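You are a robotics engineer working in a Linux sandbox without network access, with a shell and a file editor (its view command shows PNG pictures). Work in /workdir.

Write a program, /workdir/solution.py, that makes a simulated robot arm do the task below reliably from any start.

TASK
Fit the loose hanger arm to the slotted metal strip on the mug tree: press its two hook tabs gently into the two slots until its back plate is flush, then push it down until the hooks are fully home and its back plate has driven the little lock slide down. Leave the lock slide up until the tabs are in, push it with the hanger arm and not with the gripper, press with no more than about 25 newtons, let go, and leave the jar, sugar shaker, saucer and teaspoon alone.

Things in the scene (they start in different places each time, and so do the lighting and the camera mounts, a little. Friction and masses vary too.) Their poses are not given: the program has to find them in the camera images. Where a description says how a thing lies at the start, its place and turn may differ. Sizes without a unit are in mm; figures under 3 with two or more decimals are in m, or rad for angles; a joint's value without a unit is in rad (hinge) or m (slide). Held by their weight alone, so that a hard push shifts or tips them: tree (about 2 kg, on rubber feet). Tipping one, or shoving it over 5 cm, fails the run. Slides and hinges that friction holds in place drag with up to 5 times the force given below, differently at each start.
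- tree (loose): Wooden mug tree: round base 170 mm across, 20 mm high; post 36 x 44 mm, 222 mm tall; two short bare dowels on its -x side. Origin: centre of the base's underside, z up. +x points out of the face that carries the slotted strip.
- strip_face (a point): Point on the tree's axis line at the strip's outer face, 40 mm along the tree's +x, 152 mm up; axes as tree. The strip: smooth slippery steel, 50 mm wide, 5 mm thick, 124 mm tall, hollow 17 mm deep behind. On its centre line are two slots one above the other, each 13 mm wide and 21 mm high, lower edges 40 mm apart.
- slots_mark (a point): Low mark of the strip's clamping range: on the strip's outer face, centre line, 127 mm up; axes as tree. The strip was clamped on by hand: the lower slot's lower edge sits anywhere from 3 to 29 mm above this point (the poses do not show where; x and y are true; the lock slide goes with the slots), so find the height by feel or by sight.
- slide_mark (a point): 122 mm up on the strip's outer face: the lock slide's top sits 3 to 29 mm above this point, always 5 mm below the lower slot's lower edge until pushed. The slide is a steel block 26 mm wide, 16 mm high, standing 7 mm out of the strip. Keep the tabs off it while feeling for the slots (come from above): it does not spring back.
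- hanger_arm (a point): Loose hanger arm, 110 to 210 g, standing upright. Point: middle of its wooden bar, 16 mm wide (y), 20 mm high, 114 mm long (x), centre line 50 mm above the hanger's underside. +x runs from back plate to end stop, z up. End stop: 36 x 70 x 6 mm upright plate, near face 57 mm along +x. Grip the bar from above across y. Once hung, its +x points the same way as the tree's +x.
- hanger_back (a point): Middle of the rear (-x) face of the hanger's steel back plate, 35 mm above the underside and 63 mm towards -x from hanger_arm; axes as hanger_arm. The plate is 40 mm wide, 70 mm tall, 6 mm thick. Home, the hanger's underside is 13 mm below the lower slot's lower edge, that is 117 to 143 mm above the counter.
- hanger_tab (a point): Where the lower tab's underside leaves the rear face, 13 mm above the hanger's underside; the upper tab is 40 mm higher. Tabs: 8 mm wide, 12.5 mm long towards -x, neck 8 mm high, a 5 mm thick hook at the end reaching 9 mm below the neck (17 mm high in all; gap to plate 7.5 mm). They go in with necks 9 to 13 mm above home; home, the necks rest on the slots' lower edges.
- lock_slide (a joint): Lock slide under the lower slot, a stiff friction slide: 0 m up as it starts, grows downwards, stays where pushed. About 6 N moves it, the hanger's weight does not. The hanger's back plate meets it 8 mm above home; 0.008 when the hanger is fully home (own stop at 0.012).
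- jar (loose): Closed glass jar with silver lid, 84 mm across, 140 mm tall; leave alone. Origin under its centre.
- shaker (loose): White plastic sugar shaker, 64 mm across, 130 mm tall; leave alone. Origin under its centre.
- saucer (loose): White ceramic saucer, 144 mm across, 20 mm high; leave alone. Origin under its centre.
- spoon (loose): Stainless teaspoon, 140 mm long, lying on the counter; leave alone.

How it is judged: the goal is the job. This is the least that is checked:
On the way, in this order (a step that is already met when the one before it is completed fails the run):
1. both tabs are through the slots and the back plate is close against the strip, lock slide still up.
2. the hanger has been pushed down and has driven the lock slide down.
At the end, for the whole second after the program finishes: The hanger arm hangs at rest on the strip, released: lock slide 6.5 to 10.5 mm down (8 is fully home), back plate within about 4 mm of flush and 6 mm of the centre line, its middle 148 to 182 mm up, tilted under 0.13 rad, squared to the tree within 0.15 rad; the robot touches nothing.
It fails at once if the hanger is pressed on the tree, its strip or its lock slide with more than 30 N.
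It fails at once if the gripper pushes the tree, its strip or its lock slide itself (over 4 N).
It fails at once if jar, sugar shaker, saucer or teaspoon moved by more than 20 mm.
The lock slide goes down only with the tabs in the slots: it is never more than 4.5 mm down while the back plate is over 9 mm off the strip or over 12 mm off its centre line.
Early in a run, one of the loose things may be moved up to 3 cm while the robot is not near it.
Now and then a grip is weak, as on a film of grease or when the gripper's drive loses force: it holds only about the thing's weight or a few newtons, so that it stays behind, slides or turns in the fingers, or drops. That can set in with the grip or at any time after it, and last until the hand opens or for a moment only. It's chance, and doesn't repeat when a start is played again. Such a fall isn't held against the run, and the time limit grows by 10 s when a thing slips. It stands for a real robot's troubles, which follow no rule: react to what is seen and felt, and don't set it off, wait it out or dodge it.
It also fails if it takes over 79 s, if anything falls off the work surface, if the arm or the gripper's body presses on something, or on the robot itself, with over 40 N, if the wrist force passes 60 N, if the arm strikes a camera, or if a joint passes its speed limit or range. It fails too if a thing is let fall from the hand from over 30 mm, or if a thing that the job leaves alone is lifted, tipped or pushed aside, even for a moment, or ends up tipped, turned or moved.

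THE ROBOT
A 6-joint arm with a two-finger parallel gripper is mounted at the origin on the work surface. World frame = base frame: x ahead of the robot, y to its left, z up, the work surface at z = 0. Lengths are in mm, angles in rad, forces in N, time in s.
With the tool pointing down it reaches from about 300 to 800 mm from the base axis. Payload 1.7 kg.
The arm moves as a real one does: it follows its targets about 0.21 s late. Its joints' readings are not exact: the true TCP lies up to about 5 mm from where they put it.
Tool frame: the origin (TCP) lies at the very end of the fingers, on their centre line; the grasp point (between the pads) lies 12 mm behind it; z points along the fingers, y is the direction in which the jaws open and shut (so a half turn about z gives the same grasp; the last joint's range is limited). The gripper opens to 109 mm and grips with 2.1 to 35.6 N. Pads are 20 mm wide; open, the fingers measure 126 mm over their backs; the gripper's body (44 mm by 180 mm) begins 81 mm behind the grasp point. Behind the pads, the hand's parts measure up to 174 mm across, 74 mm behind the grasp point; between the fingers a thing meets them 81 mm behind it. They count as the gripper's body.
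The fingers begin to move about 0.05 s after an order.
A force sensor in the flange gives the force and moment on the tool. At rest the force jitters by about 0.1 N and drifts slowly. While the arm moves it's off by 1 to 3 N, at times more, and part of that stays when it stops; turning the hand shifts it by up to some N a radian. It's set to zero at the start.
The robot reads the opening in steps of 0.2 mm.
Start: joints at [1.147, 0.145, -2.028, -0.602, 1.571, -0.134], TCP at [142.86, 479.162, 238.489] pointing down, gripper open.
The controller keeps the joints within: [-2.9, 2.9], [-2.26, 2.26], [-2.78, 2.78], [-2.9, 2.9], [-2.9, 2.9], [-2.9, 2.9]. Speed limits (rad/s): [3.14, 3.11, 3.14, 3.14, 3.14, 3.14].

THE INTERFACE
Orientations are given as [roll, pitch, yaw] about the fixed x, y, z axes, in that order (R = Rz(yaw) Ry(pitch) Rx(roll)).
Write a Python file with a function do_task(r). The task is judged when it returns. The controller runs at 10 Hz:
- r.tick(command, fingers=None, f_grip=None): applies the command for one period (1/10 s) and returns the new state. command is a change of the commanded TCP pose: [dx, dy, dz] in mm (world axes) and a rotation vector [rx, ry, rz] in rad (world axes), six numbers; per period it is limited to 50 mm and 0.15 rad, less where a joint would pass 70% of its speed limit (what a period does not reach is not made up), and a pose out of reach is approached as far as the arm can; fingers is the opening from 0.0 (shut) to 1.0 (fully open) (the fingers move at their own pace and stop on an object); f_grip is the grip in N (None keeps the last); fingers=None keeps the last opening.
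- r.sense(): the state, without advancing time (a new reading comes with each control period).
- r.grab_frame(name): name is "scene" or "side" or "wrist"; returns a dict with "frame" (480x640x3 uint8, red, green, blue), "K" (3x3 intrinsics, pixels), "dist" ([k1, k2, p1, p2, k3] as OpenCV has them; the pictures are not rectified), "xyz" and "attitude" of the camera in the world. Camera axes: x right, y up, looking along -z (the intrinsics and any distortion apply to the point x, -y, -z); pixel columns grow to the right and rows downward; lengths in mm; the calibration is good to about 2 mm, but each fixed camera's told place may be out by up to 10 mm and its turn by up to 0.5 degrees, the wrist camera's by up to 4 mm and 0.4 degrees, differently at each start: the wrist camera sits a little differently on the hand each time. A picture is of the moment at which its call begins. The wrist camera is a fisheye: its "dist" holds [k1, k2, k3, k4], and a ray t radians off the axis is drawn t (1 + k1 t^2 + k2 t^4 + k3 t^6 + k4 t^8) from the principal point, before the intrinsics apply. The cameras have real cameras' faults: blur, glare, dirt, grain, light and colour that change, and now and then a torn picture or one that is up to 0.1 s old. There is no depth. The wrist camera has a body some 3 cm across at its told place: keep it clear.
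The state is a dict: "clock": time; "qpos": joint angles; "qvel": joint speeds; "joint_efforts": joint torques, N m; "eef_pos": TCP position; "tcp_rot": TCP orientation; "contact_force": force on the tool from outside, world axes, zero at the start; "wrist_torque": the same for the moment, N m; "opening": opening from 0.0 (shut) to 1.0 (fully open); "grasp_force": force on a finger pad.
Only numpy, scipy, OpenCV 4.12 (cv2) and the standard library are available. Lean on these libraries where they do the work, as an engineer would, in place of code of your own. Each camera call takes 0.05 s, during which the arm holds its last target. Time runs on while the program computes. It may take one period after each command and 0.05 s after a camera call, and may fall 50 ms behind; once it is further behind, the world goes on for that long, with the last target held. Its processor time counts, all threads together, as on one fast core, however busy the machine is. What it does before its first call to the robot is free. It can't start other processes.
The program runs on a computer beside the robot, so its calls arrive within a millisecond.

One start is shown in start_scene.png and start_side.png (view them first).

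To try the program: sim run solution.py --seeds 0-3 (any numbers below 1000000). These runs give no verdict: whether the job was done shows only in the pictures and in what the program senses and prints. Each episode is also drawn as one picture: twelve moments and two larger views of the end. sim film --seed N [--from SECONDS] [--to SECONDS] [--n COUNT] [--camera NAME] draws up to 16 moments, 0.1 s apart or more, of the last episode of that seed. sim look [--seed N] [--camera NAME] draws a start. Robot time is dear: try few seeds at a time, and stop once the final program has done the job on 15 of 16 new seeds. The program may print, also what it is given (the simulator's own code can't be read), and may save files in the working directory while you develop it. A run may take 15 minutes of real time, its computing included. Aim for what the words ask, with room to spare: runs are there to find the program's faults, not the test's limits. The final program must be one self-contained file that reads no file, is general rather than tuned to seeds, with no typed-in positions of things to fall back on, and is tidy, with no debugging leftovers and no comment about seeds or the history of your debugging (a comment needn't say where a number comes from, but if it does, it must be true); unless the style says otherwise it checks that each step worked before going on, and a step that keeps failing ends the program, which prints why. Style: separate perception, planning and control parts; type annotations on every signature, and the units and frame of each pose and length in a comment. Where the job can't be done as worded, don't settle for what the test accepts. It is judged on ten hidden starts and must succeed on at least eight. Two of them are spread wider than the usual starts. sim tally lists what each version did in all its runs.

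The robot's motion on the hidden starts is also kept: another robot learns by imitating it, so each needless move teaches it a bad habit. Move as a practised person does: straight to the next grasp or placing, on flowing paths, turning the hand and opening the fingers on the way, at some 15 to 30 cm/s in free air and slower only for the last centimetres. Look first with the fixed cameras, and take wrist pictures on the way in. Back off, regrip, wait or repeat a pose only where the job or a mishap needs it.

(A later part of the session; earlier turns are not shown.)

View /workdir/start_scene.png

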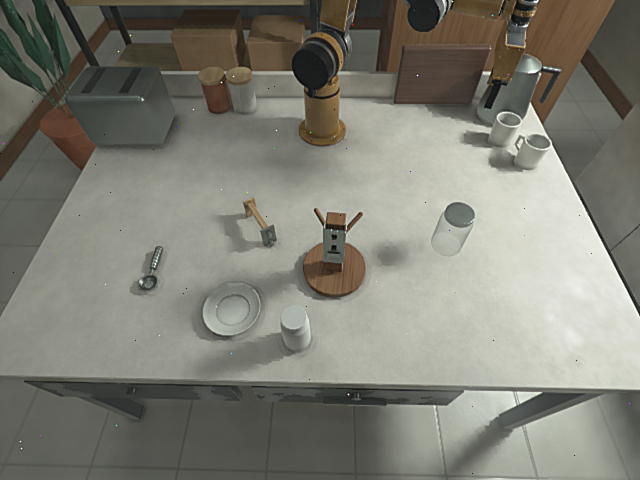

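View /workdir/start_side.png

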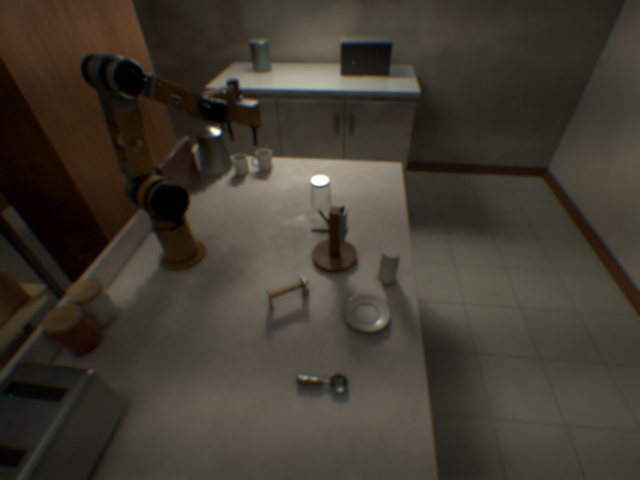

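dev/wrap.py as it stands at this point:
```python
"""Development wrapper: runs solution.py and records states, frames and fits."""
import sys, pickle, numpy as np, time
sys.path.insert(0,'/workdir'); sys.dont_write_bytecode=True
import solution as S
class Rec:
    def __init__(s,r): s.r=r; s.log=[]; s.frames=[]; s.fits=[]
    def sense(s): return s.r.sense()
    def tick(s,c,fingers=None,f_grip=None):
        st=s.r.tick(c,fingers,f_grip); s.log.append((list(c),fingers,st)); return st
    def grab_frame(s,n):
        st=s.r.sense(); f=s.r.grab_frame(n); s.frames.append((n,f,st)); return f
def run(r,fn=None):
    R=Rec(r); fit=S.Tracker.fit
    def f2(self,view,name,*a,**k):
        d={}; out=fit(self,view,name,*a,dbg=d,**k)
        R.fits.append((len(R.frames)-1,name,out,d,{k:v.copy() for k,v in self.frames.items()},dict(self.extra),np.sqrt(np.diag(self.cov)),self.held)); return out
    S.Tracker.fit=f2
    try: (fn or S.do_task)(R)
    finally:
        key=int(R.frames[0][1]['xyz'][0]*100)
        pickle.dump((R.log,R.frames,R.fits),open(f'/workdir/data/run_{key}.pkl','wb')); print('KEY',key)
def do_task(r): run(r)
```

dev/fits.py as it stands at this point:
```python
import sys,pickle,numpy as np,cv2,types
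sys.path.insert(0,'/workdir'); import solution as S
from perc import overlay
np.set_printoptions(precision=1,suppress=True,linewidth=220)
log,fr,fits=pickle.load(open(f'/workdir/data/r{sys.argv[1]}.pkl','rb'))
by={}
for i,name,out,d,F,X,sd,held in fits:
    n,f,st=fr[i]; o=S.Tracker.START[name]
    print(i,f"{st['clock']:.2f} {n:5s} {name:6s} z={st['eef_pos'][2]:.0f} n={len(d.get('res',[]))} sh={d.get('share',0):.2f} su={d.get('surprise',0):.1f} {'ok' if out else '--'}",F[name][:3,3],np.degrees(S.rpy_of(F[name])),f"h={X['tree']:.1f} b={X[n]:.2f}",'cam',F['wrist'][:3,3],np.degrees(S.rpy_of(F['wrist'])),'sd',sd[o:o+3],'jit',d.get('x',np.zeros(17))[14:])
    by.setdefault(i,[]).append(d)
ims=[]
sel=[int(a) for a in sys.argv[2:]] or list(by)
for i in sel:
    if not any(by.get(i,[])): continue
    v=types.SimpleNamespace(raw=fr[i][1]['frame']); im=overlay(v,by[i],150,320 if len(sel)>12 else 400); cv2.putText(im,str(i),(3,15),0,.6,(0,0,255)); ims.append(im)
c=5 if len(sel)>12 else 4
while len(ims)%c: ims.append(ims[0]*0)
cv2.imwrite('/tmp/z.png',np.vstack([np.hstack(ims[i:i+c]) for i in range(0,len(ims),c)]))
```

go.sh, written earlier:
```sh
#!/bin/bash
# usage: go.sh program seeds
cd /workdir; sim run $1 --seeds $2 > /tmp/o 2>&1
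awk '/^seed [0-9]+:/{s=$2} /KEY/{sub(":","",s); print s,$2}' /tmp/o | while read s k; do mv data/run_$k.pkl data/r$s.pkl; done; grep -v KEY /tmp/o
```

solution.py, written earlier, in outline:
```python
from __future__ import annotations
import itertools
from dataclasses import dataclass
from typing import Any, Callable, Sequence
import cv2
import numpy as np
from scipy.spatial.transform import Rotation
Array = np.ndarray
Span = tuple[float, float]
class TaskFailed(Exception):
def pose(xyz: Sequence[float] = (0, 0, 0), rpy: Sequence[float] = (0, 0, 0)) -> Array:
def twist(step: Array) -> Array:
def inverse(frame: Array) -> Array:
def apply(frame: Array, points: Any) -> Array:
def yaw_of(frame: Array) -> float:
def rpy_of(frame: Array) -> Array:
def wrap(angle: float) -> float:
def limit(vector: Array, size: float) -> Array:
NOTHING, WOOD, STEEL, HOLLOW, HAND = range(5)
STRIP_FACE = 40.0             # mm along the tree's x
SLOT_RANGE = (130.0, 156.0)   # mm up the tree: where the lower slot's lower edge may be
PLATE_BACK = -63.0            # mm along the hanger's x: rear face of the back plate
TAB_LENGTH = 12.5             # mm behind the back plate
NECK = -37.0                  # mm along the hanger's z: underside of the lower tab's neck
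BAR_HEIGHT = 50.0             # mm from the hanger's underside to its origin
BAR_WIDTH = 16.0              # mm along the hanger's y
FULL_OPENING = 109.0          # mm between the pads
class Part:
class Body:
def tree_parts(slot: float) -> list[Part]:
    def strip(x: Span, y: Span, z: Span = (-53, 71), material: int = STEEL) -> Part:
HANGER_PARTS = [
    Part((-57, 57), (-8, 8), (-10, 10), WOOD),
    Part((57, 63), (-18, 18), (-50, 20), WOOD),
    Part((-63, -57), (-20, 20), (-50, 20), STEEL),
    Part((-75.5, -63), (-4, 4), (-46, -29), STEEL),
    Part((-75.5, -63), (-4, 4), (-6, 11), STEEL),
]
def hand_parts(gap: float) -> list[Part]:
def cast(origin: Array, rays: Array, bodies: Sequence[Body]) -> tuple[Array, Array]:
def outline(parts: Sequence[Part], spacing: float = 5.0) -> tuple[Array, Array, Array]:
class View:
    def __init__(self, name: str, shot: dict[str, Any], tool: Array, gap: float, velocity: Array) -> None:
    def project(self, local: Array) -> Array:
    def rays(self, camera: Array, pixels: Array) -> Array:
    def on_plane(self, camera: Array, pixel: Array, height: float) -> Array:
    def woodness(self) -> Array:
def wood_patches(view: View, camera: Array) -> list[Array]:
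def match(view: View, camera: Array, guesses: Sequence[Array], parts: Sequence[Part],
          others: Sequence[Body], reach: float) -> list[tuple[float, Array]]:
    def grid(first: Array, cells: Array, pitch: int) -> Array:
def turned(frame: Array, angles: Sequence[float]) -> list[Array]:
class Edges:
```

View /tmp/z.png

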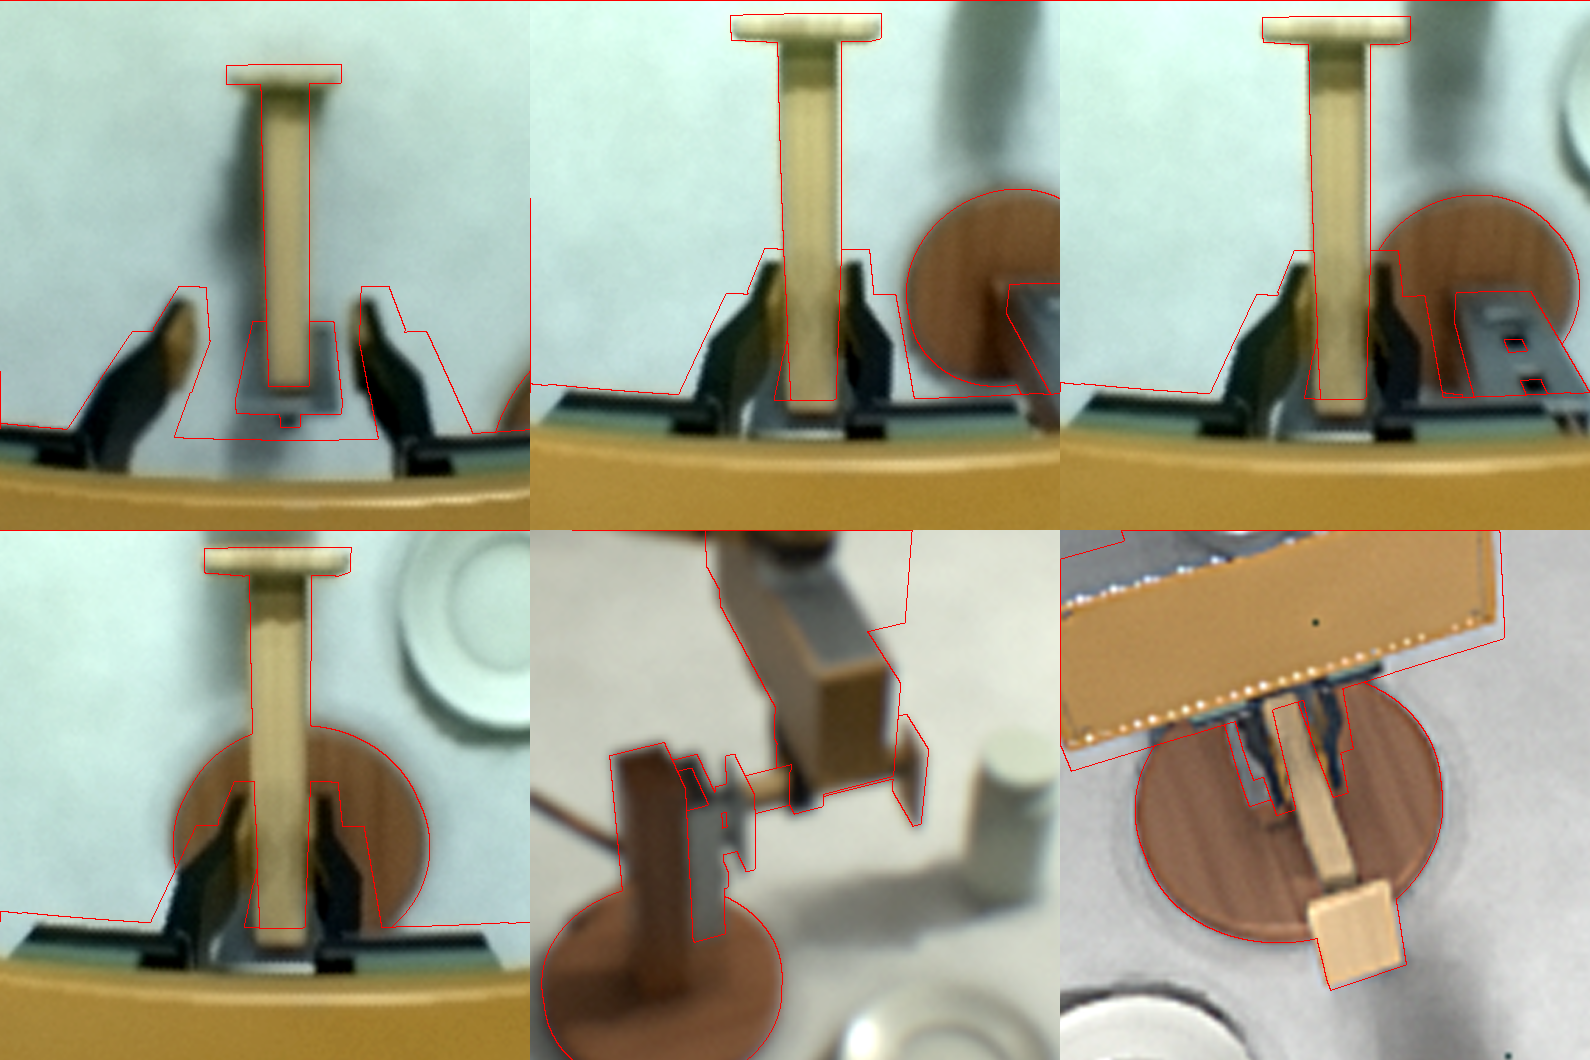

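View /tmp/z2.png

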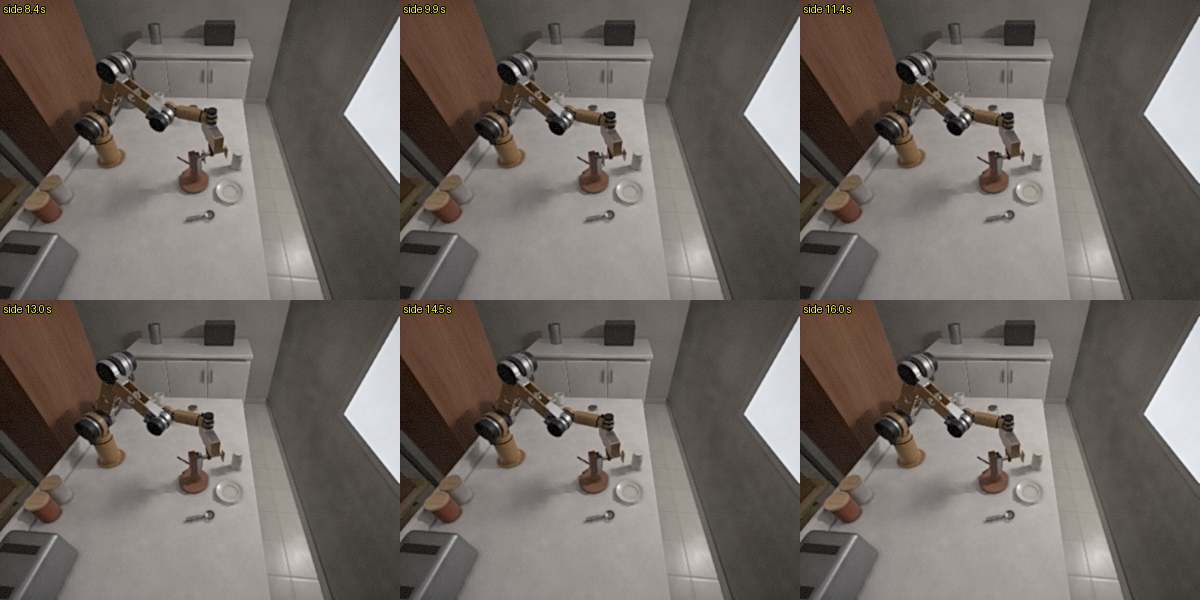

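```bash
cd /workdir; cat > dev/ex2.py <<'E'
import sys; sys.path.insert(0,'/workdir/dev'); sys.dont_write_bytecode=True
from wrap import *
from solution import *
def prog(r):
    np.set_printoptions(precision=2, suppress=True, linewidth=200)
    arm, tracker = Arm(r), Tracker()
    view = arm.look("scene")
    assert tracker.find(view, "tree") and tracker.find(view, "hanger")
    view = arm.look("side")
    tracker.fit(view, "tree"); tracker.fit(view, "hanger")
    near = reachable_yaw(tracker.frames["hanger"][:3, 3], yaw_of(tracker.frames["hanger"]))
    def watch_hanger(leg):
        if leg > 0 and arm.state["eef_pos"][2] > 70: tracker.follow(arm.look("wrist"), "hanger")
    arm.travel(lambda: grasp_route(tracker.frames["hanger"], near, 280), watch_hanger, 50)
    tracker.fit(arm.look("wrist"), "hanger")
    arm.step(gap=0, grip=35)
    tracker.follow(arm.look("scene"), "tree")
    for _ in range(3): arm.step()
    arm.resync(); tracker.take(arm.tool); tracker.fit(arm.look("wrist"), "hanger")
    start, yaw = arm.xyz.copy(), arm.yaw
    def watch_tree(leg):
        if leg > 1:
            view = arm.look("wrist"); tracker.fit(view, "tree"); tracker.fit(view, "hanger")
    arm.travel(lambda: carry_route(tracker, start, yaw)[:4]+[Waypoint(*seat(tracker,45,0,20),60)], watch_tree)
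    R = tracker.frames["tree"][:3, :3]
    def mv(d,n):
        for i in range(n):
            arm.step(R@np.array(d,float)); s=arm.state
            print(d,R.T@(s['eef_pos']-arm.xyz),R.T@s['contact_force'],R.T@s['wrist_torque'],s['joint_efforts'][:4])
    Z=(0,0,0)
    mv(Z,8); mv((-.7,0,0),16); mv(Z,8); mv((0,0,-.5),12); mv(Z,6); mv((2,0,0),6); mv(Z,6); mv((-2,0,0),8); mv(Z,8); mv((0,.5,0),8); mv((0,-.5,0),10)
def do_task(r): run(r,prog)
E
dev/go.sh dev/ex2.py 0; cd dev; python3 fits.py 0 | cut -c1-150
```

View /tmp/z.png

```text
seed 0: ran (21.12 s, 0.07 s of it while the program computed)
  peaks (forces smoothed over 0.04 s; joint_speed as a share of its limit): {'wrist_N': 4.57, 'joint_speed': 0.48}
  printed:
    (0, 0, 0) [-0.16 -0.62 -0.03] [ 6.7  -4.84 -1.78] [-0.16 -0.19 -0.07] [  5.05 -20.82  18.25  -6.13]
    (0, 0, 0) [ 0.1  -0.18  0.1 ] [ 6.78 -4.79 -1.81] [-0.16 -0.19 -0.07] [  5.07 -19.52  18.24  -6.04]
    (0, 0, 0) [ 0.2  -0.07  0.08] [ 6.46 -4.84 -1.97] [-0.17 -0.18 -0.08] [  5.08 -19.3   18.27  -6.08]
    (0, 0, 0) [ 0.22 -0.05 -0.06] [ 6.52 -4.84 -1.77] [-0.17 -0.19 -0.08] [  5.14 -19.45  18.34  -6.12]
    (0, 0, 0) [ 0.22 -0.02 -0.19] [ 6.54 -5.05 -1.92] [-0.16 -0.18 -0.08] [  5.13 -19.49  18.32  -6.07]
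    (0, 0, 0) [ 0.2  -0.02 -0.31] [ 6.56 -5.   -1.81] [-0.16 -0.18 -0.07] [  5.17 -19.52  18.27  -6.06]
    (0, 0, 0) [ 0.2  -0.02 -0.36] [ 6.44 -4.77 -1.95] [-0.16 -0.18 -0.07] [  5.16 -19.46  18.33  -6.04]
    (0, 0, 0) [ 0.22 -0.01 -0.35] [ 6.37 -4.69 -1.69] [-0.16 -0.19 -0.07] [  5.15 -19.44  18.31  -6.07]
    (-0.7, 0, 0) [ 0.9  -0.01 -0.4 ] [ 6.58 -4.83 -1.87] [-0.16 -0.19 -0.07] [  5.24 -19.93  17.97  -6.09]
    (-0.7, 0, 0) [ 1.57  0.07 -0.38] [ 6.58 -4.76 -1.8 ] [-0.16 -0.18 -0.07] [  5.27 -22.6   16.09  -6.37]
    (-0.7, 0, 0) [ 2.48  0.33 -0.09] [ 6.16 -5.13 -1.99] [-0.17 -0.19 -0.07] [  5.22 -26.74  12.74  -5.99]
    (-0.7, 0, 0) [3.2  0.62 0.05] [ 6.76 -4.99 -2.23] [-0.17 -0.2  -0.07] [  5.2  -32.4    8.65  -6.13]
    (-0.7, 0, 0) [ 2.89  0.51 -1.06] [ 6.59 -4.93 -2.42] [-0.15 -0.19 -0.08] [  5.16 -39.24   9.29  -6.03]
    (-0.7, 0, 0) [ 2.05  0.17 -2.1 ] [ 6.54 -4.89 -1.7 ] [-0.16 -0.19 -0.07] [  5.21 -39.24   9.89  -6.19]
    (-0.7, 0, 0) [ 1.93  0.12 -1.37] [ 7.22 -4.79 -1.65] [-0.16 -0.21 -0.08] [  5.2  -37.33   9.54  -6.09]
    (-0.7, 0, 0) [ 1.9   0.11 -0.67] [ 6.96 -4.74 -1.91] [-0.16 -0.2  -0.08] [  5.12 -36.82   9.42  -6.  ]
    (-0.7, 0, 0) [ 1.79  0.07 -0.41] [ 7.4  -4.71 -2.1 ] [-0.15 -0.22 -0.08] [  5.14 -37.01   9.44  -6.07]
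    (-0.7, 0, 0) [ 1.73  0.02 -0.43] [ 7.3  -4.99 -2.65] [-0.17 -0.21 -0.08] [  5.16 -37.22   9.51  -6.07]
    (-0.7, 0, 0) [ 1.68  0.03 -0.42] [ 7.5  -4.69 -2.25] [-0.16 -0.21 -0.09] [  5.17 -37.21   9.45  -6.05]
    (-0.7, 0, 0) [ 1.66  0.02 -0.39] [ 6.83 -4.48 -2.19] [-0.16 -0.2  -0.08] [  5.17 -37.18   9.47  -6.08]
    (-0.7, 0, 0) [ 1.66 -0.   -0.4 ] [ 6.63 -4.31 -2.22] [-0.16 -0.2  -0.07] [  5.15 -37.12   9.46  -6.05]
    (-0.7, 0, 0) [ 1.63  0.02 -0.4 ] [ 6.65 -4.35 -2.44] [-0.17 -0.2  -0.08] [  5.15 -37.07   9.43  -6.09]
    (-0.7, 0, 0) [ 1.64 -0.02 -0.42] [ 6.9  -4.26 -2.26] [-0.16 -0.21 -0.08] [  5.14 -37.07   9.45  -6.07]
    (-0.7, 0, 0) [ 1.62  0.03 -0.4 ] [ 7.04 -4.44 -2.13] [-0.16 -0.2  -0.08] [  5.13 -37.01   9.47  -6.07]
    (0, 0, 0) [ 0.95 -0.   -0.4 ] [ 6.96 -4.4  -2.03] [-0.16 -0.2  -0.08] [  5.09 -36.69   9.65  -6.09]
    (0, 0, 0) [ 0.47  0.02 -0.36] [ 7.19 -4.23 -2.21] [-0.15 -0.21 -0.08] [  5.07 -36.35   9.59  -6.1 ]
    (0, 0, 0) [ 0.33  0.01 -0.35] [ 7.21 -4.45 -2.19] [-0.15 -0.21 -0.08] [  5.11 -36.66   9.5   -6.08]
    (0, 0, 0) [ 0.25  0.01 -0.41] [ 7.4  -4.66 -2.17] [-0.15 -0.21 -0.08] [  5.13 -36.8    9.51  -6.04]
    (0, 0, 0) [ 0.24 -0.01 -0.41] [ 7.33 -4.47 -2.03] [-0.15 -0.21 -0.08] [  5.1  -36.82   9.49  -6.04]
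    (0, 0, 0) [ 0.22  0.01 -0.41] [ 7.23 -4.7  -2.  ] [-0.15 -0.21 -0.08] [  5.1  -36.8    9.49  -6.09]
    (0, 0, 0) [ 0.21 -0.   -0.43] [ 7.25 -4.58 -2.21] [-0.15 -0.21 -0.08] [  5.1  -36.81   9.48  -6.12]
    (0, 0, 0) [ 0.21  0.   -0.42] [ 7.3  -4.47 -2.05] [-0.15 -0.21 -0.07] [  5.18 -36.81   9.44  -6.04]
    (0, 0, -0.5) [0.19 0.   0.06] [ 7.4  -4.53 -1.9 ] [-0.15 -0.21 -0.09] [  5.13 -36.55   9.41  -6.16]
    (0, 0, -0.5) [ 0.11 -0.04  0.45] [ 7.1  -4.75 -2.39] [-0.17 -0.19 -0.08] [  5.16 -35.1    9.44  -6.39]
    (0, 0, -0.5) [0.32 0.05 1.13] [ 6.97 -4.84 -2.09] [-0.16 -0.21 -0.08] [  5.13 -32.66   9.41  -6.06]
    (0, 0, -0.5) [0.32 0.05 1.57] [ 7.23 -4.57 -2.06] [-0.16 -0.21 -0.08] [  5.15 -29.53   9.47  -6.04]
    (0, 0, -0.5) [0.39 0.06 2.09] [ 7.29 -4.68 -1.84] [-0.16 -0.2  -0.07] [  5.15 -25.45   9.45  -6.07]
    (0, 0, -0.5) [0.42 0.09 2.56] [ 7.01 -4.57 -2.08] [-0.16 -0.2  -0.08] [  5.14 -20.61   9.46  -6.08]
    (0, 0, -0.5) [0.49 0.13 2.97] [ 6.88 -4.43 -1.89] [-0.16 -0.2  -0.08] [  5.16 -16.85   9.3   -6.  ]
    (0, 0, -0.5) [0.46 0.09 2.46] [ 6.76 -4.24 -1.95] [-0.16 -0.18 -0.08] [  5.15 -18.27   9.35  -6.12]
    (0, 0, -0.5) [0.25 0.03 1.47] [ 6.79 -4.47 -2.12] [-0.16 -0.19 -0.07] [  5.15 -19.23   9.42  -6.13]
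    (0, 0, -0.5) [0.22 0.01 0.98] [ 6.8  -4.85 -2.09] [-0.16 -0.2  -0.07] [  5.1  -19.12   9.42  -6.12]
    (0, 0, -0.5) [0.22 0.01 0.82] [ 6.75 -4.76 -1.51] [-0.16 -0.19 -0.07] [  5.14 -18.92   9.38  -6.1 ]
    (0, 0, -0.5) [ 0.23 -0.    0.74] [ 6.89 -5.1  -2.09] [-0.16 -0.2  -0.07] [  5.2  -18.81   9.34  -6.07]
    (0, 0, 0) [ 0.22 -0.    0.22] [ 6.73 -4.95 -1.98] [-0.17 -0.2  -0.07] [  5.15 -19.03   9.43  -6.06]
    (0, 0, 0) [ 0.19 -0.02 -0.21] [ 6.63 -4.65 -1.9 ] [-0.16 -0.2  -0.08] [  5.2  -19.22   9.45  -6.12]
    (0, 0, 0) [ 0.21 -0.   -0.32] [ 7.03 -4.74 -2.08] [-0.17 -0.19 -0.07] [  5.15 -19.01   9.39  -6.04]
    (0, 0, 0) [ 0.23 -0.   -0.33] [ 6.78 -4.84 -1.88] [-0.17 -0.2  -0.07] [  5.17 -18.83   9.35  -6.08]
    (0, 0, 0) [ 0.23 -0.01 -0.33] [ 6.71 -4.72 -1.88] [-0.17 -0.19 -0.08] [  5.12 -18.86   9.32  -6.06]
    (0, 0, 0) [ 0.21 -0.   -0.36] [ 6.71 -4.71 -1.66] [-0.16 -0.2  -0.07] [  5.13 -18.84   9.33  -6.12]
    (2, 0, 0) [-1.79  0.02 -0.36] [ 6.72 -4.72 -1.93] [-0.16 -0.19 -0.07] [  4.75 -17.92  10.31  -5.94]
    (2, 0, 0) [-3.88 -0.01 -1.08] [ 7.14 -4.57 -1.61] [-0.16 -0.2  -0.08] [  2.79 -17.21  15.7   -5.19]
    (2, 0, 0) [-5.49  0.14 -2.25] [ 6.18 -5.15 -2.46] [-0.17 -0.16 -0.08] [ -0.19 -18.62  19.75  -3.64]
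    (2, 0, 0) [-4.76  1.21 -1.09] [ 7.47 -3.94 -2.03] [-0.16 -0.19 -0.08] [ -4.17 -19.03  18.22  -1.36]
    (2, 0, 0) [-4.47  1.91 -0.27] [ 6.93 -4.06 -1.91] [-0.13 -0.18 -0.07] [ -6.22 -18.68  17.99  -1.32]
    (2, 0, 0) [-4.42  1.41 -0.38] [ 6.26 -4.49 -2.37] [-0.17 -0.16 -0.08] [ -5.38 -19.08  18.31  -1.37]
    (0, 0, 0) [-2.2   0.79 -0.44] [ 6.38 -4.04 -2.86] [-0.15 -0.18 -0.07] [ -4.83 -20.16  17.88  -1.35]
    (0, 0, 0) [-0.73  0.35 -0.52] [ 6.67 -4.72 -2.02] [-0.15 -0.19 -0.08] [ -4.72 -20.83  17.78  -1.38]
    (0, 0, 0) [-0.15  0.13 -0.49] [ 6.39 -4.32 -2.39] [-0.15 -0.17 -0.07] [ -4.95 -20.14  18.05  -1.37]
    (0, 0, 0) [ 0.06  0.08 -0.38] [ 6.36 -4.4  -2.29] [-0.15 -0.17 -0.07] [ -5.1  -19.66  18.12  -1.37]
    (0, 0, 0) [ 0.13  0.07 -0.3 ] [ 6.07 -4.58 -1.98] [-0.15 -0.17 -0.07] [ -5.1  -19.5   18.14  -1.36]
    (0, 0, 0) [ 0.15  0.07 -0.33] [ 6.03 -4.48 -2.02] [-0.16 -0.17 -0.07] [ -5.13 -19.59  18.17  -1.39]
    (-2, 0, 0) [ 2.18  0.03 -0.34] [ 6.03 -4.29 -1.96] [-0.15 -0.17 -0.07] [ -4.83 -21.02  17.26  -1.44]
    (-2, 0, 0) [ 4.17  0.02 -0.37] [ 6.18 -4.41 -2.12] [-0.16 -0.17 -0.07] [ -2.93 -28.48  11.83  -2.25]
    (-2, 0, 0) [ 5.6  -0.22 -1.04] [ 6.39 -3.67 -2.17] [-0.14 -0.22 -0.07] [ -0.02 -39.68   7.65  -3.83]
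    (-2, 0, 0) [ 4.62 -1.37 -3.26] [ 7.08 -3.96 -1.78] [-0.16 -0.2  -0.07] [  3.78 -40.67   9.65  -6.04]
    (-2, 0, 0) [ 4.56 -2.03 -2.83] [ 7.64 -4.76 -2.49] [-0.18 -0.22 -0.08] [  6.3  -38.15   9.5   -6.12]
    (-2, 0, 0) [ 4.82 -1.45 -1.36] [ 6.81 -4.79 -1.45] [-0.16 -0.21 -0.08] [  5.38 -36.69   9.08  -6.04]
    (-2, 0, 0) [ 4.6  -0.81 -0.74] [ 6.74 -4.56 -1.26] [-0.16 -0.2  -0.08] [  5.04 -36.8    9.2   -6.06]
    (-2, 0, 0) [ 4.39 -0.4  -0.6 ] [ 7.25 -4.94 -2.47] [-0.17 -0.2  -0.08] [  5.03 -37.07   9.19  -6.06]
    (0, 0, 0) [ 2.34 -0.19 -0.54] [ 6.66 -4.84 -2.55] [-0.17 -0.19 -0.08] [  4.94 -36.22   9.6   -6.07]
    (0, 0, 0) [ 1.01 -0.09 -0.4 ] [ 6.92 -5.04 -2.56] [-0.17 -0.19 -0.08] [  4.81 -35.47   9.68  -6.06]
    (0, 0, 0) [ 0.52  0.   -0.32] [ 6.94 -5.08 -2.54] [-0.19 -0.21 -0.08] [  5.02 -36.13   9.44  -6.05]
    (0, 0, 0) [ 0.33 -0.01 -0.43] [ 7.02 -5.19 -2.79] [-0.19 -0.2  -0.08] [  5.13 -36.63   9.34  -6.06]
    (0, 0, 0) [ 0.25 -0.05 -0.54] [ 6.68 -5.21 -2.79] [-0.18 -0.2  -0.08] [  5.15 -36.77   9.33  -6.09]
    (0, 0, 0) [ 0.23 -0.03 -0.49] [ 7.15 -5.19 -2.6 ] [-0.18 -0.19 -0.08] [  5.14 -36.71   9.29  -6.09]
    (0, 0, 0) [ 0.22 -0.01 -0.42] [ 6.85 -5.05 -2.64] [-0.18 -0.2  -0.08] [  5.13 -36.66   9.31  -6.11]
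    (0, 0, 0) [ 0.21  0.01 -0.41] [ 7.09 -5.02 -2.36] [-0.18 -0.2  -0.08] [  5.13 -36.66   9.34  -6.08]
    (0, 0.5, 0) [ 0.21 -0.5  -0.42] [ 6.94 -5.01 -2.52] [-0.18 -0.2  -0.08] [  5.29 -36.54   9.42  -6.07]
    (0, 0.5, 0) [ 0.13 -0.86 -0.39] [ 7.02 -5.55 -2.58] [-0.18 -0.19 -0.08] [  5.34 -35.58  10.09  -5.99]
    (0, 0.5, 0) [-0.03 -1.06 -0.41] [ 7.22 -5.24 -2.34] [-0.19 -0.2  -0.08] [  5.26 -34.01  11.34  -5.76]
    (0, 0.5, 0) [-0.25 -1.18 -0.42] [ 6.85 -5.21 -2.09] [-0.19 -0.2  -0.09] [  5.18 -31.87  13.08  -5.48]
    (0, 0.5, 0) [-0.46 -1.28 -0.41] [ 7.1  -5.28 -1.96] [-0.18 -0.21 -0.09] [  5.18 -29.2   15.23  -5.11]
    (0, 0.5, 0) [-0.67 -1.36 -0.4 ] [ 6.75 -4.91 -2.68] [-0.18 -0.2  -0.08] [  5.18 -26.08  17.83  -4.64]
    (0, 0.5, 0) [-0.56 -1.32 -0.03] [ 6.56 -4.99 -2.41] [-0.18 -0.18 -0.08] [  5.16 -22.36  18.38  -4.09]
    (0, 0.5, 0) [ 0.16 -1.03  1.1 ] [ 6.38 -4.33 -2.33] [-0.17 -0.19 -0.07] [  5.2  -18.1   17.88  -3.5 ]
    (0, -0.5, 0) [0.57 0.13 1.58] [ 7.19 -4.94 -2.14] [-0.17 -0.2  -0.09] [  4.92 -17.75  17.7   -2.86]
    (0, -0.5, 0) [0.64 0.83 0.98] [ 7.07 -5.21 -2.44] [-0.17 -0.2  -0.08] [  4.66 -19.2   17.91  -2.34]
    (0, -0.5, 0) [0.58 1.31 0.52] [ 7.09 -5.08 -2.04] [-0.17 -0.19 -0.08] [  3.19 -19.36  17.34  -1.9 ]
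    (0, -0.5, 0) [0.58 1.8  0.48] [ 7.08 -4.78 -1.96] [-0.17 -0.2  -0.08] [  1.1  -19.67  16.36  -1.58]
    (0, -0.5, 0) [0.57 2.32 0.48] [ 6.94 -4.61 -2.3 ] [-0.17 -0.19 -0.08] [ -1.54 -20.93  14.84  -1.35]
    (0, -0.5, 0) [0.57 2.8  0.46] [ 6.94 -4.7  -2.18] [-0.17 -0.19 -0.09] [ -4.75 -22.76  12.91  -1.19]
    (0, -0.5, 0) [0.68 3.09 0.46] [ 7.16 -4.77 -2.19] [-0.15 -0.19 -0.08] [ -5.93 -25.02  10.54  -1.13]
    (0, -0.5, 0) [1.1  2.69 0.38] [ 6.86 -3.96 -1.84] [-0.15 -0.21 -0.08] [ -5.17 -27.89   8.59  -1.14]
    (0, -0.5, 0) [ 0.74  1.94 -0.63] [ 6.43 -4.56 -1.78] [-0.15 -0.19 -0.08] [ -5.03 -31.29   9.4   -1.18]
    (0, -0.5, 0) [ 0.38  1.4  -1.53] [ 6.55 -4.78 -2.2 ] [-0.16 -0.2  -0.07] [ -5.09 -35.19   9.37  -1.36]
seed 0 drawn, picture: /workdir/pics/film_23_0.png
1 run
0 0.00 scene tree   z=238 n=162 sh=0.96 su=1.9 ok [493.   69.9  -0.1] [  0.1   0.  -26.3] h=153.2 b=-0.34 cam [0. 0. 0.] [0. 0. 0.] sd [10.1 10.1  2.5
0 0.00 scene hanger z=238 n=87 sh=0.94 su=0.4 ok [ 525.3 -201.8   50. ] [ 0.  -0.  83.6] h=153.3 b=-0.37 cam [0. 0. 0.] [0. 0. 0.] sd [9.5 9.6 2.5] ji
1 0.12 side  tree   z=238 n=159 sh=0.75 su=2.9 ok [498.1  80.6  -0.8] [  0.1   0.1 -26. ] h=153.7 b=-0.50 cam [0. 0. 0.] [0. 0. 0.] sd [7.4 7.4 2.4] j
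1 0.12 side  hanger z=238 n=69 sh=0.99 su=0.7 ok [ 529.8 -192.5   49.1] [ 0.  -0.  83.7] h=153.7 b=-0.53 cam [0. 0. 0.] [0. 0. 0.] sd [7.2 7.1 2.4] ji
2 3.17 wrist hanger z=279 n=36 sh=0.17 su=1.9 -- [ 529.8 -192.5   49.1] [ 0.  -0.  83.7] h=153.7 b=0.00 cam [0. 0. 0.] [0. 0. 0.] sd [7.2 7.1 2.4] jit
2 3.17 wrist hanger z=279 n=52 sh=0.94 su=0.5 ok [ 548.7 -186.5   49.1] [ 0.  -0.  84.5] h=153.7 b=0.19 cam [ 0.  -0.1 -0.1] [0. 0. 0.] sd [6.  4.6 2.
3 3.33 wrist hanger z=278 n=32 sh=0.69 su=0.7 ok [ 549.4 -186.6   48.7] [ 0.  -0.  84.4] h=153.7 b=0.22 cam [ 0.   0.1 -0.5] [-0.  0. -0.] sd [4.3 3.6
4 3.48 wrist hanger z=268 n=33 sh=0.79 su=0.9 ok [ 549.2 -185.2   48.1] [ 0.  -0.  84.4] h=153.7 b=0.25 cam [ 0.   0.3 -1. ] [-0.  0. -0.] sd [3.5 3.2
5 3.62 wrist hanger z=253 n=41 sh=0.78 su=1.1 ok [ 549.  -183.5   48.7] [-0.  -0.  84.5] h=153.7 b=0.29 cam [ 0.   0.2 -0.4] [-0.   0.  -0.1] sd [3.1 
6 3.77 wrist hanger z=231 n=60 sh=0.90 su=0.7 ok [ 549.4 -184.    48.3] [ 0.  -0.  84.4] h=153.7 b=0.28 cam [ 0.   0.3 -0.8] [-0.   0.  -0.1] sd [2.9 
7 3.92 wrist hanger z=207 n=60 sh=0.88 su=0.9 ok [ 549.8 -183.8   48.4] [ 0.  -0.  84.4] h=153.7 b=0.24 cam [ 0.   0.2 -0.7] [ 0.   0.1 -0.1] sd [2.9 
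8 4.08 wrist hanger z=184 n=60 sh=0.90 su=0.8 ok [ 550.3 -183.4   48.7] [ 0.  -0.  84.4] h=153.7 b=0.21 cam [ 0.   0.1 -0.4] [ 0.1  0.2 -0.1] sd [2.8 
9 4.22 wrist hanger z=160 n=60 sh=0.87 su=0.7 ok [ 550.2 -183.5   48.8] [ 0.   0.  84.3] h=153.7 b=0.18 cam [ 0.   0.1 -0.3] [ 0.   0.1 -0.1] sd [2.7 
10 4.38 wrist hanger z=136 n=60 sh=0.88 su=0.7 ok [ 550.5 -183.6   48.8] [ 0.   0.  84.3] h=153.7 b=0.16 cam [ 0.1  0.1 -0.3] [ 0.   0.2 -0.1] sd [2.7
11 4.53 wrist hanger z=113 n=60 sh=0.80 su=1.0 ok [ 550.7 -184.2   48.8] [ 0.   0.  84.3] h=153.7 b=0.14 cam [ 0.1  0.1 -0.3] [-0.   0.2 -0. ] sd [2.7
12 4.67 wrist hanger z=96 n=59 sh=0.81 su=0.8 ok [ 550.9 -184.4   48.8] [ 0.   0.  84.2] h=153.7 b=0.12 cam [ 0.1  0.1 -0.3] [-0.1  0.2 -0. ] sd [2.6 
13 4.83 wrist hanger z=82 n=59 sh=0.80 su=0.7 ok [ 551.  -184.5   48.8] [ 0.   0.1 84.2] h=153.7 b=0.10 cam [ 0.1  0.1 -0.4] [-0.1  0.2 -0. ] sd [2.6 
14 5.28 wrist hanger z=43 n=55 sh=0.87 su=1.8 ok [ 551.1 -184.6   48.3] [ 0.   0.1 84.2] h=153.7 b=0.10 cam [ 0.1  0.2 -0.9] [-0.1  0.2 -0. ] sd [2.5 
15 5.42 scene tree   z=38 n=161 sh=0.93 su=0.7 ok [497.3  78.8  -1.6] [  0.1   0.1 -25.9] h=153.7 b=-0.36 cam [ 0.1  0.2 -0.9] [-0.1  0.2 -0. ] sd [6.
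16 5.78 wrist hanger z=38 n=36 sh=0.83 su=1.1 ok [ 18.9   0.  -10. ] [180.  -0.  -0.] h=153.7 b=0.09 cam [-1.6  0.3 -1.1] [-0.1  0.2  0. ] sd [2.5 0.2
17 8.12 wrist tree   z=244 n=118 sh=0.48 su=1.5 -- [497.2  78.8  -1.9] [  0.1   0.1 -25.9] h=153.7 b=0.09 cam [-1.6  0.3 -1.1] [-0.1  0.2  0. ] sd [6.
17 8.12 wrist hanger z=244 n=35 sh=0.40 su=1.2 -- [ 18.9   0.  -10. ] [180.  -0.  -0.] h=153.7 b=0.09 cam [-1.6  0.3 -1.1] [-0.1  0.2  0. ] sd [2.5 0.
18 8.28 wrist tree   z=247 n=94 sh=0.52 su=0.5 -- [497.2  78.8  -1.9] [  0.1   0.1 -25.9] h=153.7 b=0.09 cam [-1.6  0.3 -1.1] [-0.1  0.2  0. ] sd [6.4
18 8.28 wrist hanger z=247 n=35 sh=0.40 su=1.2 -- [ 18.9   0.  -10. ] [180.  -0.  -0.] h=153.7 b=0.09 cam [-1.6  0.3 -1.1] [-0.1  0.2  0. ] sd [2.5 0.
19 8.43 wrist tree   z=248 n=84 sh=0.49 su=0.9 -- [497.2  78.8  -1.9] [  0.1   0.1 -25.9] h=153.7 b=0.09 cam [-1.6  0.3 -1.1] [-0.1  0.2  0. ] sd [6.4
19 8.43 wrist hanger z=248 n=35 sh=0.40 su=1.1 -- [ 18.9   0.  -10. ] [180.  -0.  -0.] h=153.7 b=0.09 cam [-1.6  0.3 -1.1] [-0.1  0.2  0. ] sd [2.5 0.
20 8.57 wrist tree   z=250 n=76 sh=0.57 su=1.1 ok [500.3  76.1  -2.4] [  0.1   0.1 -25.8] h=153.6 b=0.10 cam [-1.5  1.  -1.4] [-0.   0.2  0. ] sd [2.6
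20 8.57 wrist hanger z=250 n=34 sh=0.41 su=1.1 -- [18.4  0.  -9.8] [180.  -0.  -0.] h=153.6 b=0.10 cam [-1.5  1.  -1.4] [-0.   0.2  0. ] sd [2.4 0.2 1
21 8.72 wrist tree   z=251 n=58 sh=0.62 su=0.7 ok [500.3  75.6  -2.5] [ -0.    0.1 -25.8] h=153.7 b=0.10 cam [-1.4  1.1 -1.5] [-0.   0.1  0. ] sd [2.5
21 8.72 wrist hanger z=251 n=32 sh=0.44 su=0.8 -- [18.4  0.  -9.7] [180.  -0.  -0.] h=153.7 b=0.10 cam [-1.4  1.1 -1.5] [-0.   0.1  0. ] sd [2.4 0.2 1
22 8.88 wrist tree   z=251 n=49 sh=0.65 su=0.6 ok [500.4  75.2  -2.6] [ -0.    0.1 -25.7] h=153.7 b=0.10 cam [-1.3  1.1 -1.6] [-0.   0.1  0. ] sd [2.5
22 8.88 wrist hanger z=251 n=31 sh=0.48 su=0.6 -- [18.5  0.  -9.6] [180.  -0.  -0.] h=153.7 b=0.10 cam [-1.3  1.1 -1.6] [-0.   0.1  0. ] sd [2.3 0.2 1
23 9.03 wrist tree   z=249 n=44 sh=0.70 su=0.4 ok [500.4  75.1  -2.7] [ -0.1   0.1 -25.7] h=153.7 b=0.10 cam [-1.3  1.1 -1.7] [-0.   0.1  0. ] sd [2.5
23 9.03 wrist hanger z=249 n=30 sh=0.43 su=0.8 -- [18.5  0.  -9.6] [180.  -0.  -0.] h=153.7 b=0.10 cam [-1.3  1.1 -1.7] [-0.   0.1  0. ] sd [2.3 0.2 1
24 9.18 wrist tree   z=242 n=44 sh=0.73 su=0.6 ok [500.5  75.3  -2.8] [ -0.1   0.1 -25.6] h=153.8 b=0.09 cam [-1.3  1.  -1.7] [-0.   0.1  0. ] sd [2.5
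24 9.18 wrist hanger z=242 n=29 sh=0.41 su=0.7 -- [18.5  0.  -9.6] [180.  -0.  -0.] h=153.8 b=0.09 cam [-1.3  1.  -1.7] [-0.   0.1  0. ] sd [2.3 0.2 1
25 9.32 wrist tree   z=236 n=23 sh=0.52 su=0.4 -- [500.5  75.3  -2.8] [ -0.1   0.1 -25.6] h=153.8 b=0.09 cam [-1.3  1.  -1.7] [-0.   0.1  0. ] sd [2.5
25 9.32 wrist hanger z=236 n=29 sh=0.38 su=0.8 -- [18.5  0.  -9.6] [180.  -0.  -0.] h=153.8 b=0.09 cam [-1.3  1.  -1.7] [-0.   0.1  0. ] sd [2.3 0.2 1
26 9.47 wrist tree   z=230 n=22 sh=0.45 su=1.0 -- [500.5  75.3  -2.8] [ -0.1   0.1 -25.6] h=153.8 b=0.09 cam [-1.3  1.  -1.7] [-0.   0.1  0. ] sd [2.5
26 9.47 wrist hanger z=230 n=28 sh=0.43 su=1.2 -- [18.5  0.  -9.6] [180.  -0.  -0.] h=153.8 b=0.09 cam [-1.3  1.  -1.7] [-0.   0.1  0. ] sd [2.3 0.2 1
27 9.62 wrist tree   z=222 n=25 sh=0.68 su=1.4 ok [500.5  76.   -3. ] [ -0.1   0.1 -25.7] h=153.8 b=0.09 cam [-1.2  1.  -1.9] [-0.   0.1  0. ] sd [2.5
27 9.62 wrist hanger z=222 n=28 sh=0.39 su=0.9 -- [18.7  0.  -9.5] [180.  -0.  -0.] h=153.8 b=0.09 cam [-1.2  1.  -1.9] [-0.   0.1  0. ] sd [2.3 0.2 1
28 9.78 wrist tree   z=214 n=26 sh=0.62 su=1.5 ok [500.7  77.1  -3.3] [ -0.    0.1 -25.7] h=153.8 b=0.09 cam [-1.2  0.8 -2.2] [-0.   0.1 -0. ] sd [2.5
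28 9.78 wrist hanger z=214 n=28 sh=0.46 su=0.8 -- [18.8  0.  -9.4] [180.   -0.1  -0. ] h=153.8 b=0.09 cam [-1.2  0.8 -2.2] [-0.   0.1 -0. ] sd [2.3 0.
29 9.93 wrist tree   z=208 n=25 sh=0.80 su=1.1 ok [500.8  77.8  -3.6] [ -0.    0.1 -25.8] h=153.8 b=0.09 cam [-1.2  0.8 -2.4] [-0.   0.1 -0. ] sd [2.5
29 9.93 wrist hanger z=208 n=29 sh=0.45 su=0.6 -- [19.   0.  -9.4] [180.   -0.1  -0. ] h=153.8 b=0.09 cam [-1.2  0.8 -2.4] [-0.   0.1 -0. ] sd [2.3 0.
30 10.07 wrist tree   z=202 n=25 sh=0.68 su=0.8 ok [500.8  78.1  -3.7] [ -0.    0.1 -25.8] h=153.8 b=0.09 cam [-1.2  0.7 -2.5] [-0.   0.1 -0. ] sd [2.
30 10.07 wrist hanger z=202 n=31 sh=0.45 su=0.8 -- [19.   0.  -9.3] [180.   -0.1  -0. ] h=153.8 b=0.09 cam [-1.2  0.7 -2.5] [-0.   0.1 -0. ] sd [2.3 0
```

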